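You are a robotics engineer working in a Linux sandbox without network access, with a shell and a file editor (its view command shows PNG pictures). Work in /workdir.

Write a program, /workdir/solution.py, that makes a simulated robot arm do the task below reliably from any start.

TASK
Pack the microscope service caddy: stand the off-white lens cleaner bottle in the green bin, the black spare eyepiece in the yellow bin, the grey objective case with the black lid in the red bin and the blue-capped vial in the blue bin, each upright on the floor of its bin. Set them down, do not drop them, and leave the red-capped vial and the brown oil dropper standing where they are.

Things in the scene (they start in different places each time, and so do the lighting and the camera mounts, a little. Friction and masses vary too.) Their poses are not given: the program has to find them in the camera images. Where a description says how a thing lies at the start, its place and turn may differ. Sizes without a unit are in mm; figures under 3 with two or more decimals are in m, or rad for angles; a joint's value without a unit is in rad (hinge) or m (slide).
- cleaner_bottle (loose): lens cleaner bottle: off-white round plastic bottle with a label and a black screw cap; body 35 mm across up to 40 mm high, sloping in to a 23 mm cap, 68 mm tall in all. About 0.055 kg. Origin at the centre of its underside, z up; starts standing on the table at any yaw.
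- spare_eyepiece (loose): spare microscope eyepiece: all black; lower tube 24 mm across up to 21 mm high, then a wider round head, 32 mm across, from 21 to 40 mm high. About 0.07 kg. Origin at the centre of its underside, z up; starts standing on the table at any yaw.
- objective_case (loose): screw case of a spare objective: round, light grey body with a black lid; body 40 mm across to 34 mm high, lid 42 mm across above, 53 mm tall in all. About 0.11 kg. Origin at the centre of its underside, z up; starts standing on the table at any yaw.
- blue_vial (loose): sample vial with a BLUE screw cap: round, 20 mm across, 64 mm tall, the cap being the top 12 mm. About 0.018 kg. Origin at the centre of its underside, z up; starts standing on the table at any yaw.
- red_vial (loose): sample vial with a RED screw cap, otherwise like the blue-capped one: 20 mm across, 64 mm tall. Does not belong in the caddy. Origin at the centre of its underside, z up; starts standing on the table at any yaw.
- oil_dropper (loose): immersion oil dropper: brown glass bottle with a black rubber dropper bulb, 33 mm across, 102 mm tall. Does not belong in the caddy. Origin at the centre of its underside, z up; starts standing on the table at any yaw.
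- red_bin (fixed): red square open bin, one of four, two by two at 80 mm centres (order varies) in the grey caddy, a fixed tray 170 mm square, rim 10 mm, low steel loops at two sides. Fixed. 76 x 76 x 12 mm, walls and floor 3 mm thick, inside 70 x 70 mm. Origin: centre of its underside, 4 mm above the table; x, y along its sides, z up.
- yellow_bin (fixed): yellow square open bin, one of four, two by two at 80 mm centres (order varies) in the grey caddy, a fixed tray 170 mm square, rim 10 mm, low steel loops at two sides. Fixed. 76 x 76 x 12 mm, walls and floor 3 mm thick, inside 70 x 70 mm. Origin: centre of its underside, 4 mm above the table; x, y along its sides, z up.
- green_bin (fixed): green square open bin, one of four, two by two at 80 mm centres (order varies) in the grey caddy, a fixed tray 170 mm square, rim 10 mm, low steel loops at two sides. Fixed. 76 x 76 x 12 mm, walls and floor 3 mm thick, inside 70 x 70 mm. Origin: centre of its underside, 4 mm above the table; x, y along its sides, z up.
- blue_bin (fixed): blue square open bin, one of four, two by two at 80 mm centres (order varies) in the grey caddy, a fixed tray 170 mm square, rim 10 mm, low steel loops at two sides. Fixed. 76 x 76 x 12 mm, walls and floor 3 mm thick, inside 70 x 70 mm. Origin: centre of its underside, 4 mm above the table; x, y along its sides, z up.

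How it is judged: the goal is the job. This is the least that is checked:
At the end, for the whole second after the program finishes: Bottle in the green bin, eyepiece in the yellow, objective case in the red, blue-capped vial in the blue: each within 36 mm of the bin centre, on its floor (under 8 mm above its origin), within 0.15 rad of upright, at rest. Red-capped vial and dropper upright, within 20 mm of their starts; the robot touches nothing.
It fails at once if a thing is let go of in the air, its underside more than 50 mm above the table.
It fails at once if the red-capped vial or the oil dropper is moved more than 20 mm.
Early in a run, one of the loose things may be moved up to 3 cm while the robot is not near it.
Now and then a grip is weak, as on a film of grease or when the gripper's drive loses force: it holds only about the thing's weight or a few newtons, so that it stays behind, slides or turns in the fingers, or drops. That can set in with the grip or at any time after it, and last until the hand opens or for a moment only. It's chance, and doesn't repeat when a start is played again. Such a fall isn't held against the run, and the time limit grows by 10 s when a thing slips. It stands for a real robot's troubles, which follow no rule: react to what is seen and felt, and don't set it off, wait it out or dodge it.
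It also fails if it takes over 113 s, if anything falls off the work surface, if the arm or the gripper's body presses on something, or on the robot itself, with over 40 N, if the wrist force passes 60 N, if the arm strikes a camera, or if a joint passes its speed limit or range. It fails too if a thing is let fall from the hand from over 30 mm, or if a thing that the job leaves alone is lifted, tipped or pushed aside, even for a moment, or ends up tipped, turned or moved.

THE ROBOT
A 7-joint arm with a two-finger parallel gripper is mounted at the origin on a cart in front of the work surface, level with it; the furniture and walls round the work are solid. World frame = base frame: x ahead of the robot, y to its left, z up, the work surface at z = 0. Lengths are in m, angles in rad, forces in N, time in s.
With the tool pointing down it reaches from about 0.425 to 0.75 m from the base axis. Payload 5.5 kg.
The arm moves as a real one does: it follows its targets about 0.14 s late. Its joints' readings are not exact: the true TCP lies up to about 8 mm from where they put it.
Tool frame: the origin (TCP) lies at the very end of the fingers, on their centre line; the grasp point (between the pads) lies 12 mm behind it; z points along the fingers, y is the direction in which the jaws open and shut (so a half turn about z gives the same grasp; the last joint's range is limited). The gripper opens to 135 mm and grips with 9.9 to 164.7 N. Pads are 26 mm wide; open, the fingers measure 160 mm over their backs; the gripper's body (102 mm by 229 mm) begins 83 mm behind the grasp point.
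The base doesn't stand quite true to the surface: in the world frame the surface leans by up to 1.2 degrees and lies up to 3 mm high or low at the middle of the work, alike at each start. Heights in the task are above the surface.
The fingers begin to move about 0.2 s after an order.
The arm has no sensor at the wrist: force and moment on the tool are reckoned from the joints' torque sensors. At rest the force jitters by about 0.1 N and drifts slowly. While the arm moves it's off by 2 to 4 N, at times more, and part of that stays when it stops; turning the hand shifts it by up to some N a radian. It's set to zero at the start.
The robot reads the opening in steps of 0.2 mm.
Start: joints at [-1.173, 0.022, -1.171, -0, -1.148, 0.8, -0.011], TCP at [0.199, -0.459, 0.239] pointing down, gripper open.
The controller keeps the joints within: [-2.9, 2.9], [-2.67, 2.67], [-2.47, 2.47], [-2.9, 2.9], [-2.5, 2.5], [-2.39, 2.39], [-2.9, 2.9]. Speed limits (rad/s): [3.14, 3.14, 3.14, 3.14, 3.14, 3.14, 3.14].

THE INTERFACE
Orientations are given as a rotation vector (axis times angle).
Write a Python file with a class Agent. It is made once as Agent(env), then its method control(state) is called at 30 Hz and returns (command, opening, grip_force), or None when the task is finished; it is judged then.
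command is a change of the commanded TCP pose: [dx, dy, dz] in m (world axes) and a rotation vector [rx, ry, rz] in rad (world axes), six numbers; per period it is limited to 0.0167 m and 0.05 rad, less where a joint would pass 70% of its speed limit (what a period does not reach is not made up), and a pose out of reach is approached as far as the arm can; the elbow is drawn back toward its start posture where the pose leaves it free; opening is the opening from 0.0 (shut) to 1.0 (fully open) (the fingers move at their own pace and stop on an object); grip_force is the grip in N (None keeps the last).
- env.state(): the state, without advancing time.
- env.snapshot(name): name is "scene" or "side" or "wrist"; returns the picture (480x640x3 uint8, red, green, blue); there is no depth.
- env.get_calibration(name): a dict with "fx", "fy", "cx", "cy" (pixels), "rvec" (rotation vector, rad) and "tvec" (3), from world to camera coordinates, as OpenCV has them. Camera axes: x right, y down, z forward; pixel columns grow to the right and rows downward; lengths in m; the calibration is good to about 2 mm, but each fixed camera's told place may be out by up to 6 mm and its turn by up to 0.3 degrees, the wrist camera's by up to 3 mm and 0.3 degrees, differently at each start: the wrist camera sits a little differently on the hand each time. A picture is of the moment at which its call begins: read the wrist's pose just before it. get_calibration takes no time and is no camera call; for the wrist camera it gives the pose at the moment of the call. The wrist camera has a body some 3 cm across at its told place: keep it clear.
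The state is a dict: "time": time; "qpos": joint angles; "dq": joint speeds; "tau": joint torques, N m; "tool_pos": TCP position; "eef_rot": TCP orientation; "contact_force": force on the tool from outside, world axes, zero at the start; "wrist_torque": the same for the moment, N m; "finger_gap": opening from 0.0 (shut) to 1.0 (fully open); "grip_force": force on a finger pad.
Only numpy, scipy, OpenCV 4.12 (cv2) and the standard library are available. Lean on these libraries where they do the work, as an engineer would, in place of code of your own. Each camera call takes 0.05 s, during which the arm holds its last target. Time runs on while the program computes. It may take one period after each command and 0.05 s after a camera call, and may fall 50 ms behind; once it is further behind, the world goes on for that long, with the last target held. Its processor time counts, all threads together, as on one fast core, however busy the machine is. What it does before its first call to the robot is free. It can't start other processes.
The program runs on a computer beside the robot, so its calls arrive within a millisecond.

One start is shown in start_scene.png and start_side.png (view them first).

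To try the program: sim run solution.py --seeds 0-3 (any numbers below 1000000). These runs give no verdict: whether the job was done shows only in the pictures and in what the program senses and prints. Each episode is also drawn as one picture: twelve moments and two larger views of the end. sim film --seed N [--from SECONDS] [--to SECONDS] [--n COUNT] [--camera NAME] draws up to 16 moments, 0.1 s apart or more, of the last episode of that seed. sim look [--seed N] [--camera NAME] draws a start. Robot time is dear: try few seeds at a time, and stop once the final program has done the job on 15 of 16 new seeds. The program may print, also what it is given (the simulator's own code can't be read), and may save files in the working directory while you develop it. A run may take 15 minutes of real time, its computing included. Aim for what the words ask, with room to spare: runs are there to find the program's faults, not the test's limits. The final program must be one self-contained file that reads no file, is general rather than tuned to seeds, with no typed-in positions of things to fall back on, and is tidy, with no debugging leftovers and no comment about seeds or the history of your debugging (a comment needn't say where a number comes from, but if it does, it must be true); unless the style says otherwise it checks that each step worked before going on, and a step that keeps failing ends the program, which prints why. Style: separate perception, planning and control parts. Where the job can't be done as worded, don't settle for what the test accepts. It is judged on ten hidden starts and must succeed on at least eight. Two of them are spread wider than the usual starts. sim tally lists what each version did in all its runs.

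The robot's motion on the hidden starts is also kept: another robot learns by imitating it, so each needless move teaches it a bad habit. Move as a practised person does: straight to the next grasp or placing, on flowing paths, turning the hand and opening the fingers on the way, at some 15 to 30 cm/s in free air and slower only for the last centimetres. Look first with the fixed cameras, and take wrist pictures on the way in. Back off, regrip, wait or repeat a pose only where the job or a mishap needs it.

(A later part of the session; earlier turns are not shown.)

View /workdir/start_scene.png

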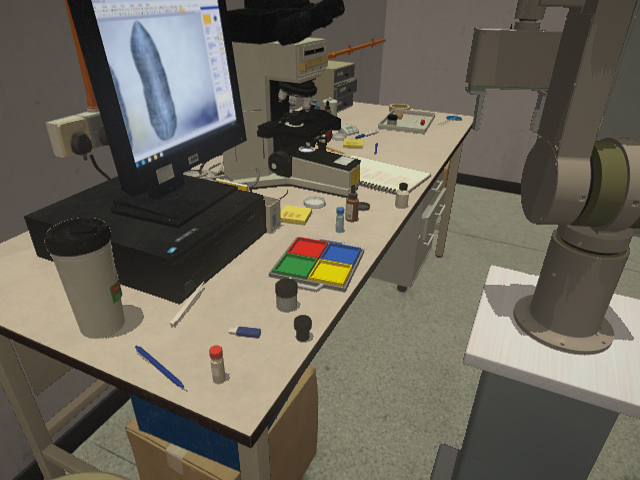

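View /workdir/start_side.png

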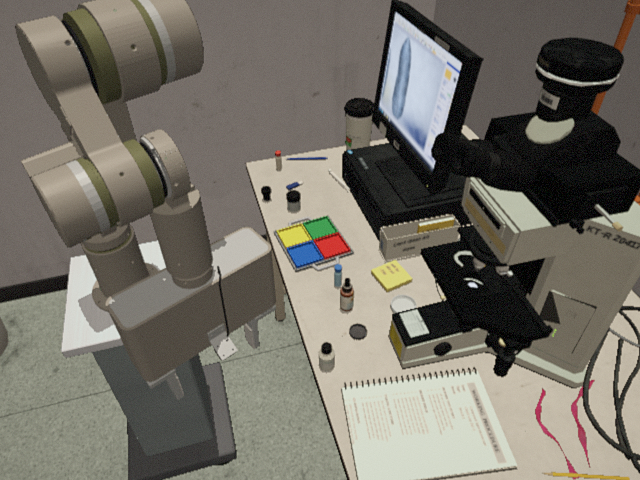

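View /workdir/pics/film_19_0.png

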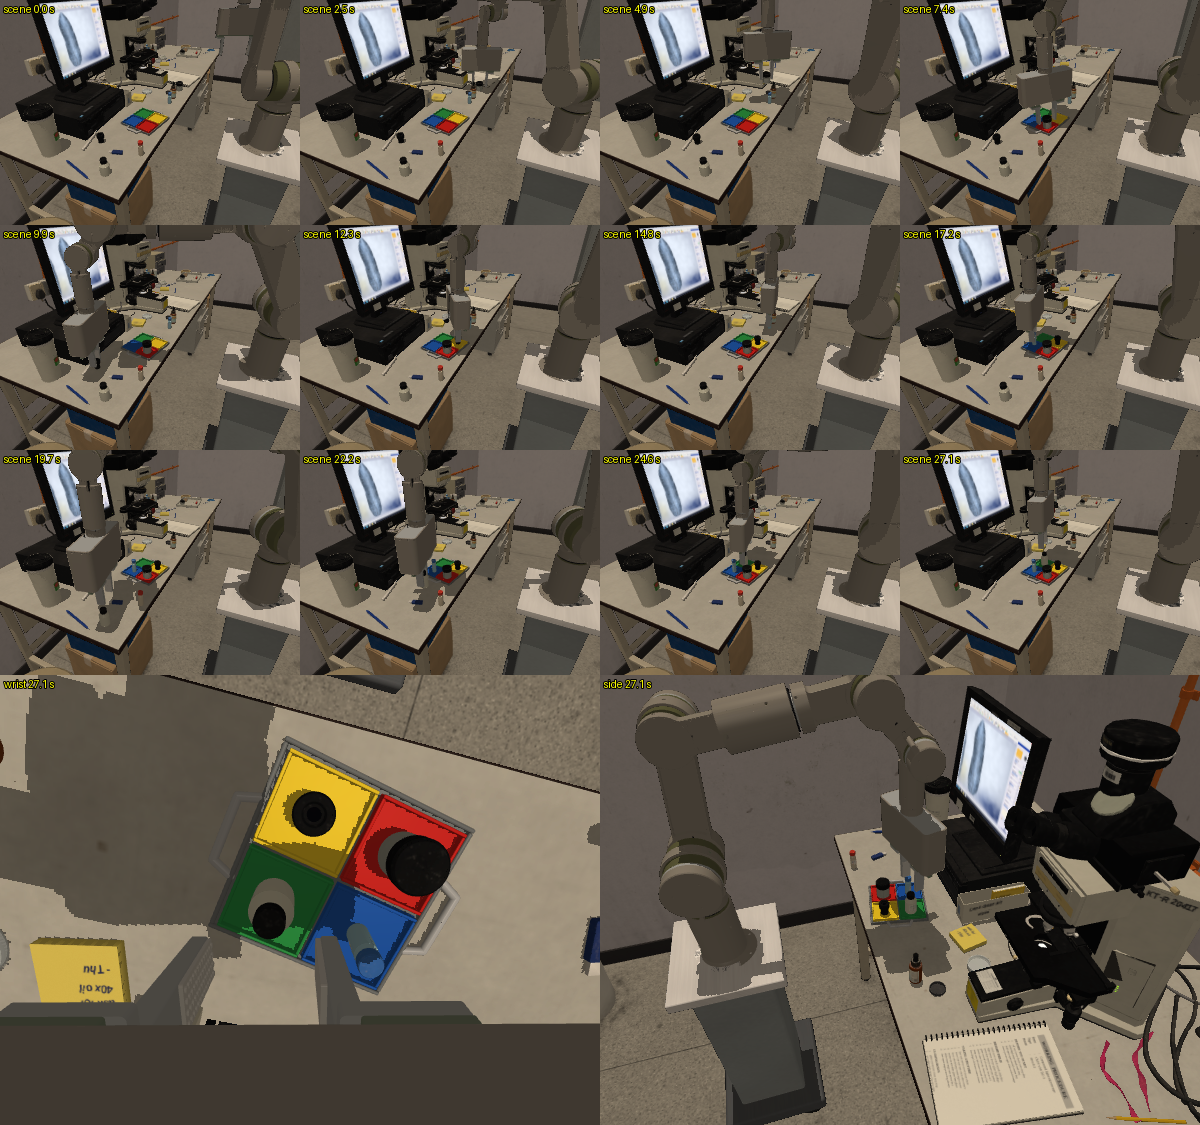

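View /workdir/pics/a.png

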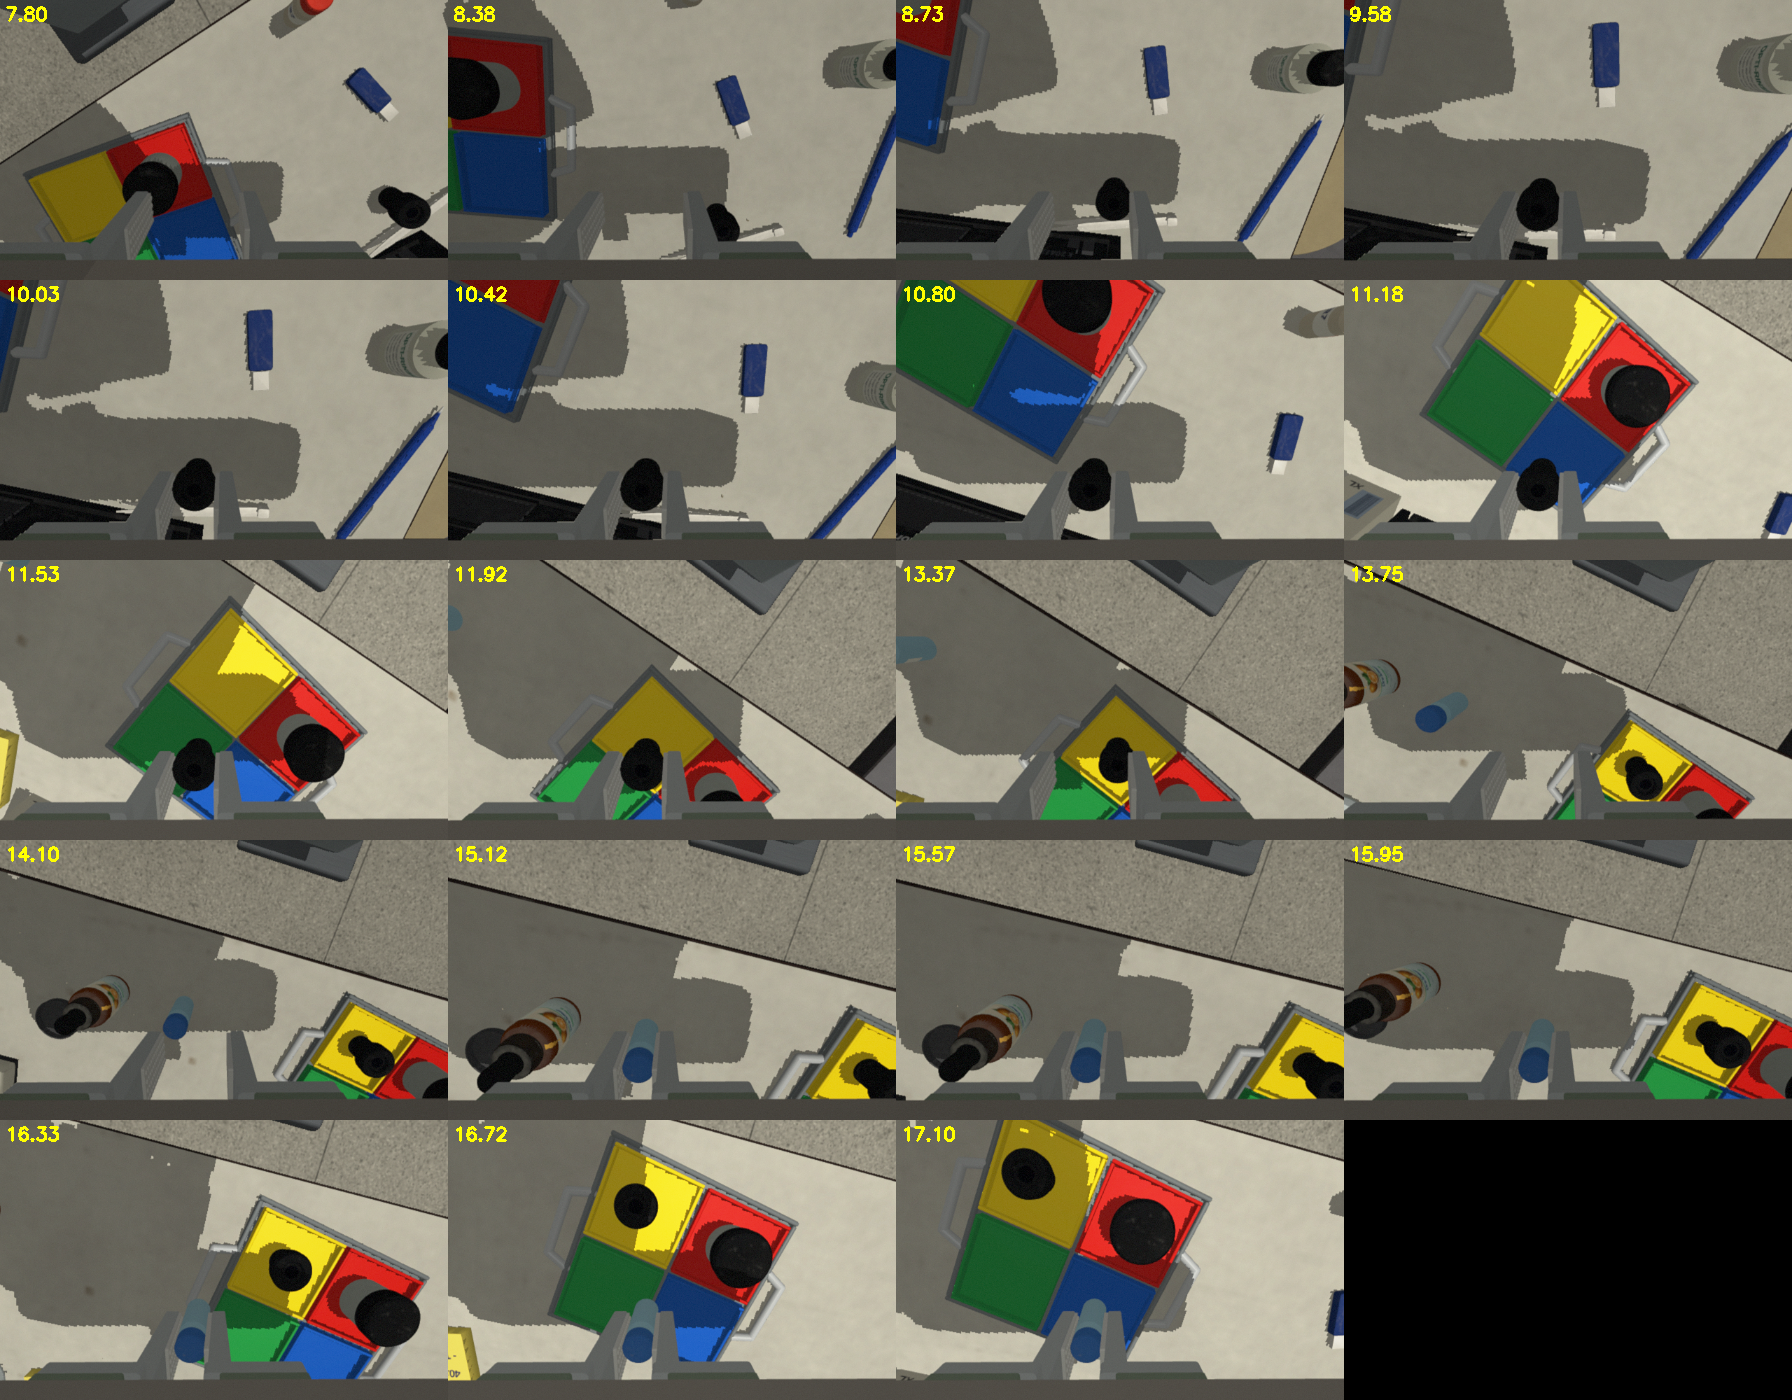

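```bash
cd /workdir; sim run dev.py --seeds 1-6 | tee out.txt; for k in $(grep -o 'log [0-9a-f]*' out.txt | cut -c5-); do echo == $k; grep -v -E 'route|seen|room' runs/$k.txt | awk '!/carry/ || /[0-9]\.00[1-9]|0\.0[1-9][0-9]* .*\] / || !/f 14.0/' | grep -v caddy; done
```

```text
seed 1: ran (25.21 s, 0.51 s of it while the program computed)
  peaks (forces smoothed over 0.04 s; joint_speed as a share of its limit): {'wrist_N': 24.73, 'joint_speed': 0.28}
  printed:
     23.91 s  all four things are packed
    log 272533
seed 2: ran (23.66 s, 0.74 s of it while the program computed)
  peaks (forces smoothed over 0.04 s; joint_speed as a share of its limit): {'wrist_N': 29.04, 'joint_speed': 0.44}
  printed:
     22.36 s  all four things are packed
    log 85a556
seed 3: ran (24.06 s, 0.47 s of it while the program computed)
  peaks (forces smoothed over 0.04 s; joint_speed as a share of its limit): {'wrist_N': 26.36, 'joint_speed': 0.39}
  printed:
     22.76 s  all four things are packed
    log ed5c26
seed 4: ran (25.51 s, 0.47 s of it while the program computed)
  peaks (forces smoothed over 0.04 s; joint_speed as a share of its limit): {'wrist_N': 24.44, 'joint_speed': 0.19}
  printed:
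     24.14 s  all four things are packed
    log 0297c9
seed 5: ran (23.32 s, 0.41 s of it while the program computed)
  peaks (forces smoothed over 0.04 s; joint_speed as a share of its limit): {'wrist_N': 25.57, 'joint_speed': 0.23}
  printed:
     22.02 s  all four things are packed
    log f17719
seed 6: ran (24.87 s, 0.3 s of it while the program computed)
  peaks (forces smoothed over 0.04 s; joint_speed as a share of its limit): {'wrist_N': 28.62, 'joint_speed': 0.2}
  printed:
     23.57 s  all four things are packed
    log a7e921
seed 1 drawn, picture: /workdir/pics/film_25_1.png
seed 2 drawn, picture: /workdir/pics/film_25_2.png
seed 3 drawn, picture: /workdir/pics/film_25_3.png
seed 4 drawn, picture: /workdir/pics/film_25_4.png
seed 5 drawn, picture: /workdir/pics/film_25_5.png
seed 6 drawn, picture: /workdir/pics/film_25_6.png
6 run
== 272533
  3.06 grip gap 0.0418 f 14.0 [0.0005 0.     0.0007]
  3.06 held [-0.     -0.0038 -0.0038] 0.61
  3.54 carry [0.0025 0.0006 0.    ] 0.65 gap 0.0420 f 14.0 rem 0.371
  3.92 carry [ 0.0027  0.0004 -0.    ] 0.65 gap 0.0420 f 14.0 rem 0.290
  4.28 carry [ 0.0035 -0.0002 -0.    ] 0.65 gap 0.0420 f 14.0 rem 0.206
  4.66 carry [ 0.0025  0.0001 -0.    ] 0.61 gap 0.0420 f 14.0 rem 0.113
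  5.01 carry [ 0.0024  0.0006 -0.    ] 0.62 gap 0.0420 f 14.0 rem 0.035
  5.39 carry [ 0.0024  0.0008 -0.    ] 0.61 gap 0.0420 f 14.0 rem 0.003
  5.58 touch 0.0108 cmd 0.0034 [ 0.9 -1.9 17.9]
  8.06 grip gap 0.0343 f 14.0 [ 0.0003 -0.0006  0.0008]
  8.06 held [ 0.0005 -0.004  -0.0132] 0.53
 10.04 carry [-0.  0. -0.] 0.53 gap 0.0343 f 14.0 rem 0.006
 10.82 touch -0.0016 cmd -0.0062 [-3.3  0.2 20.9]
 13.41 grip gap 0.0304 f 14.0 [ 0.0003 -0.0001  0.0008]
 13.41 held [ 0.001  -0.0043 -0.0012] 0.72
 15.86 touch 0.0002 cmd -0.0038 [-2.3 -0.8 18.7]
 18.99 grip gap 0.0193 f 14.0 [ 0.0005 -0.0005  0.0008]
 18.99 held [ 0.0008 -0.0056 -0.0052] 0.43
 19.46 carry [ 0.0003  0.0025 -0.    ] 0.33 gap 0.0193 f 14.0 rem 0.462
 20.23 carry [-0.0011 -0.0004  0.    ] 0.44 gap 0.0193 f 14.0 rem 0.309
 20.61 carry [-0.0011 -0.0004 -0.    ] 0.44 gap 0.0193 f 14.0 rem 0.216
 21.38 carry [-0.0018  0.0022 -0.    ] 0.38 gap 0.0193 f 14.0 rem 0.054
 22.54 touch -0.0020 cmd -0.0050 [-0.4  0.5  6.3]
 23.91 REPORT all four things are packed
== 85a556
  3.07 grip gap 0.0300 f 14.0 [ 0.0004 -0.0004  0.0009]
  3.07 held [ 0.0009 -0.0018 -0.0011] 0.81
  6.51 carry [ 0. -0. -0.] 0.8 gap 0.0300 f 14.0 rem 0.007
  7.16 touch -0.0007 cmd -0.0038 [-1.4 -2.  13.1]
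  9.51 grip gap 0.0193 f 14.0 [ 0.0003 -0.0007  0.0008]
  9.51 held [-0.0006 -0.0012 -0.0052] 0.11
  9.99 carry [ 0.0043 -0.0013  0.    ] 0.24 gap 0.0193 f 14.0 rem 0.173
 10.38 carry [ 0.0052  0.0016 -0.    ] 0.62 gap 0.0193 f 14.0 rem 0.095
 10.76 carry [ 0.0052  0.0016 -0.    ] 0.61 gap 0.0193 f 14.0 rem 0.024
 11.14 carry [ 0.0052  0.0016 -0.    ] 0.61 gap 0.0193 f 14.0 rem 0.000
 11.22 touch 0.0106 cmd 0.0040 [-2.7  2.1 29.9]
 13.74 grip gap 0.0343 f 14.0 [0.     0.0001 0.0007]
 13.74 held [-0.0008 -0.001  -0.0133] 0.55
 16.44 touch -0.0003 cmd -0.0044 [-4.3  0.5 22.4]
 19.16 grip gap 0.0418 f 14.0 [ 0.0003 -0.0009  0.0012]
 19.16 held [-0.0014 -0.001  -0.0033] 0.64
 20.02 carry [-0. -0. -0.] 0.67 gap 0.0418 f 14.0 rem 0.041
 20.41 carry [-0. -0. -0.] 0.66 gap 0.0418 f 14.0 rem 0.005
 21.02 touch -0.0002 cmd -0.0038 [-2.5  1.1 16.3]
 22.36 REPORT all four things are packed
== ed5c26
  3.19 grip gap 0.0304 f 14.0 [ 0.0003 -0.0003  0.0007]
  3.19 held [ 0.0007 -0.0021 -0.0013] 0.78
  4.03 carry [0. 0. 0.] 0.8 gap 0.0306 f 5.2 rem 0.268
  5.89 touch 0.0011 cmd -0.0032 [-2.5 -0.3 19.7]
  8.28 grip gap 0.0418 f 14.0 [ 0.0004 -0.0008  0.0009]
  8.28 held [ 0.0013 -0.0014 -0.0036] 0.66
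  9.53 carry [-0.0007 -0.0001  0.    ] 0.65 gap 0.0418 f 14.0 rem 0.009
 10.31 touch -0.0003 cmd -0.0056 [-5.  -0.4 23.8]
 13.39 grip gap 0.0193 f 14.0 [ 0.0002 -0.0003  0.0008]
 13.39 held [-0.0004 -0.0022 -0.0052] 0.49
 14.26 carry [-0.0002  0.0011  0.    ] 0.5 gap 0.0193 f 14.0 rem 0.174
 15.03 carry [ 0.0005 -0.0017 -0.    ] 0.49 gap 0.0193 f 14.0 rem 0.015
 15.81 touch -0.0010 cmd -0.0044 [-0.1  1.  14. ]
 18.73 grip gap 0.0343 f 14.0 [ 0.0003 -0.0003  0.0008]
 18.73 held [-0.0006 -0.0011 -0.0132] 0.54
 21.36 touch -0.0010 cmd -0.0056 [-2.5  3.3 23.7]
 22.76 REPORT all four things are packed
== 0297c9
  2.94 grip gap 0.0193 f 14.0 [ 0.0004 -0.0001  0.0007]
  2.94 held [ 0.0006 -0.0025 -0.0053] 0.33
  3.42 carry [0.0029 0.0019 0.    ] 0.4 gap 0.0195 f 0.4 rem 0.208
  3.81 carry [-0.0051  0.0087  0.0001] -0.08 gap 0.0193 f 14.0 rem 0.130
  4.19 carry [ 0.0023  0.0019 -0.    ] 0.28 gap 0.0193 f 14.0 rem 0.040
  4.58 carry [ 0.0107  0.0018 -0.    ] 0.07 gap 0.0193 f 14.0 rem 0.004
  4.66 touch 0.0145 cmd 0.0040 [-2.1  2.4 13.5]
  7.97 grip gap 0.0418 f 14.0 [ 0.0005 -0.0002  0.001 ]
  7.97 held [ 0.0001 -0.0009 -0.0035] 0.65
  8.43 carry [ 0.0013 -0.0007  0.    ] 0.66 gap 0.0418 f 14.0 rem 0.411
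  8.81 carry [ 0.0013 -0.0007  0.    ] 0.66 gap 0.0418 f 14.0 rem 0.335
  9.16 carry [ 0.0013 -0.0007  0.    ] 0.66 gap 0.0418 f 14.0 rem 0.251
  9.54 carry [ 0.0013 -0.0007  0.    ] 0.66 gap 0.0418 f 14.0 rem 0.158
 11.06 touch -0.0012 cmd -0.0044 [-1.3  3.7 13.3]
 13.47 grip gap 0.0343 f 14.0 [ 0.0003 -0.0001  0.0008]
 13.47 held [-0.0004 -0.0014 -0.0132] 0.55
 15.79 carry [-0.  0.  0.] 0.51 gap 0.0343 f 14.0 rem 0.004
 16.38 touch 0.0001 cmd -0.0032 [-4.  -0.6 18.7]
 19.66 grip gap 0.0300 f 14.0 [ 0.0004 -0.0003  0.001 ]
 19.66 held [ 0.0004 -0.0019 -0.001 ] 0.77
 22.06 carry [-0.  0.  0.] 0.77 gap 0.0300 f 14.0 rem 0.008
 22.88 touch -0.0030 cmd -0.0062 [-0.8  0.9 12.9]
 24.14 REPORT all four things are packed
== f17719
  2.78 grip gap 0.0416 f 14.0 [ 0.0004 -0.0001  0.0007]
  2.78 held [ 0.0011 -0.0011 -0.0038] 0.66
  3.62 carry [ 0.0043  0.0037 -0.    ] 0.65 gap 0.0416 f 14.0 rem 0.301
  4.01 carry [ 0.002   0.0016 -0.    ] 0.65 gap 0.0416 f 14.0 rem 0.230
  5.16 carry [-0.0014  0.      0.    ] 0.63 gap 0.0416 f 14.0 rem 0.005
  5.81 touch -0.0013 cmd -0.0044 [-0.4 -1.6  7.2]
  8.46 grip gap 0.0193 f 14.0 [ 0.0002 -0.0004  0.0008]
  8.46 held [-0.0009 -0.0007 -0.0052] 0.4
  9.68 carry [-0.0047  0.0004 -0.    ] 0.13 gap 0.0193 f 14.0 rem 0.009
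 10.43 touch -0.0006 cmd -0.0050 [-3.1  0.3 23.1]
 13.18 grip gap 0.0300 f 14.0 [ 0.0002 -0.0003  0.0009]
 13.18 held [-0.0003 -0.0011 -0.0011] 0.78
 16.07 touch -0.0024 cmd -0.0056 [-1.5  0.9 11.3]
 18.66 grip gap 0.0343 f 14.0 [ 0.0003 -0.0004  0.0009]
 18.66 held [ 0.0009 -0.0011 -0.0071] 0.64
 19.91 carry [-0.001   0.0003 -0.    ] 0.64 gap 0.0343 f 14.0 rem 0.007
 20.66 touch -0.0001 cmd -0.0056 [-0.3 -0.1 17.2]
 22.02 REPORT all four things are packed
== a7e921
  2.88 grip gap 0.0418 f 14.0 [ 0.0006 -0.0002  0.0008]
  2.88 held [ 0.0004 -0.0004 -0.0037] 0.68
  6.45 touch -0.0014 cmd -0.0050 [-0.9 -1.1  4.8]
  9.07 grip gap 0.0298 f 14.0 [ 0.     -0.0007  0.0008]
  9.07 held [ 0.0008 -0.0015 -0.0012] 0.79
 11.45 touch 0.0001 cmd -0.0038 [-2.1 -2.6 20.4]
 14.43 grip gap 0.0193 f 14.0 [ 0.0003 -0.0003  0.0008]
 14.43 held [-0.0011 -0.0019 -0.0052] 0.47
 15.27 carry [-0.0042 -0.0007  0.    ] 0.2 gap 0.0193 f 14.0 rem 0.197
 17.07 touch -0.0026 cmd -0.0062 [-2.3  0.1 16. ]
 19.78 grip gap 0.0343 f 14.0 [ 0.0005 -0.0004  0.0009]
 19.78 held [-0.0004 -0.0011 -0.0131] 0.55
 21.42 carry [ 0. -0.  0.] 0.55 gap 0.0343 f 14.0 rem 0.005
 22.17 touch -0.0003 cmd -0.0062 [-4.9 -2.4 23.7]
 23.57 REPORT all four things are packed
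```

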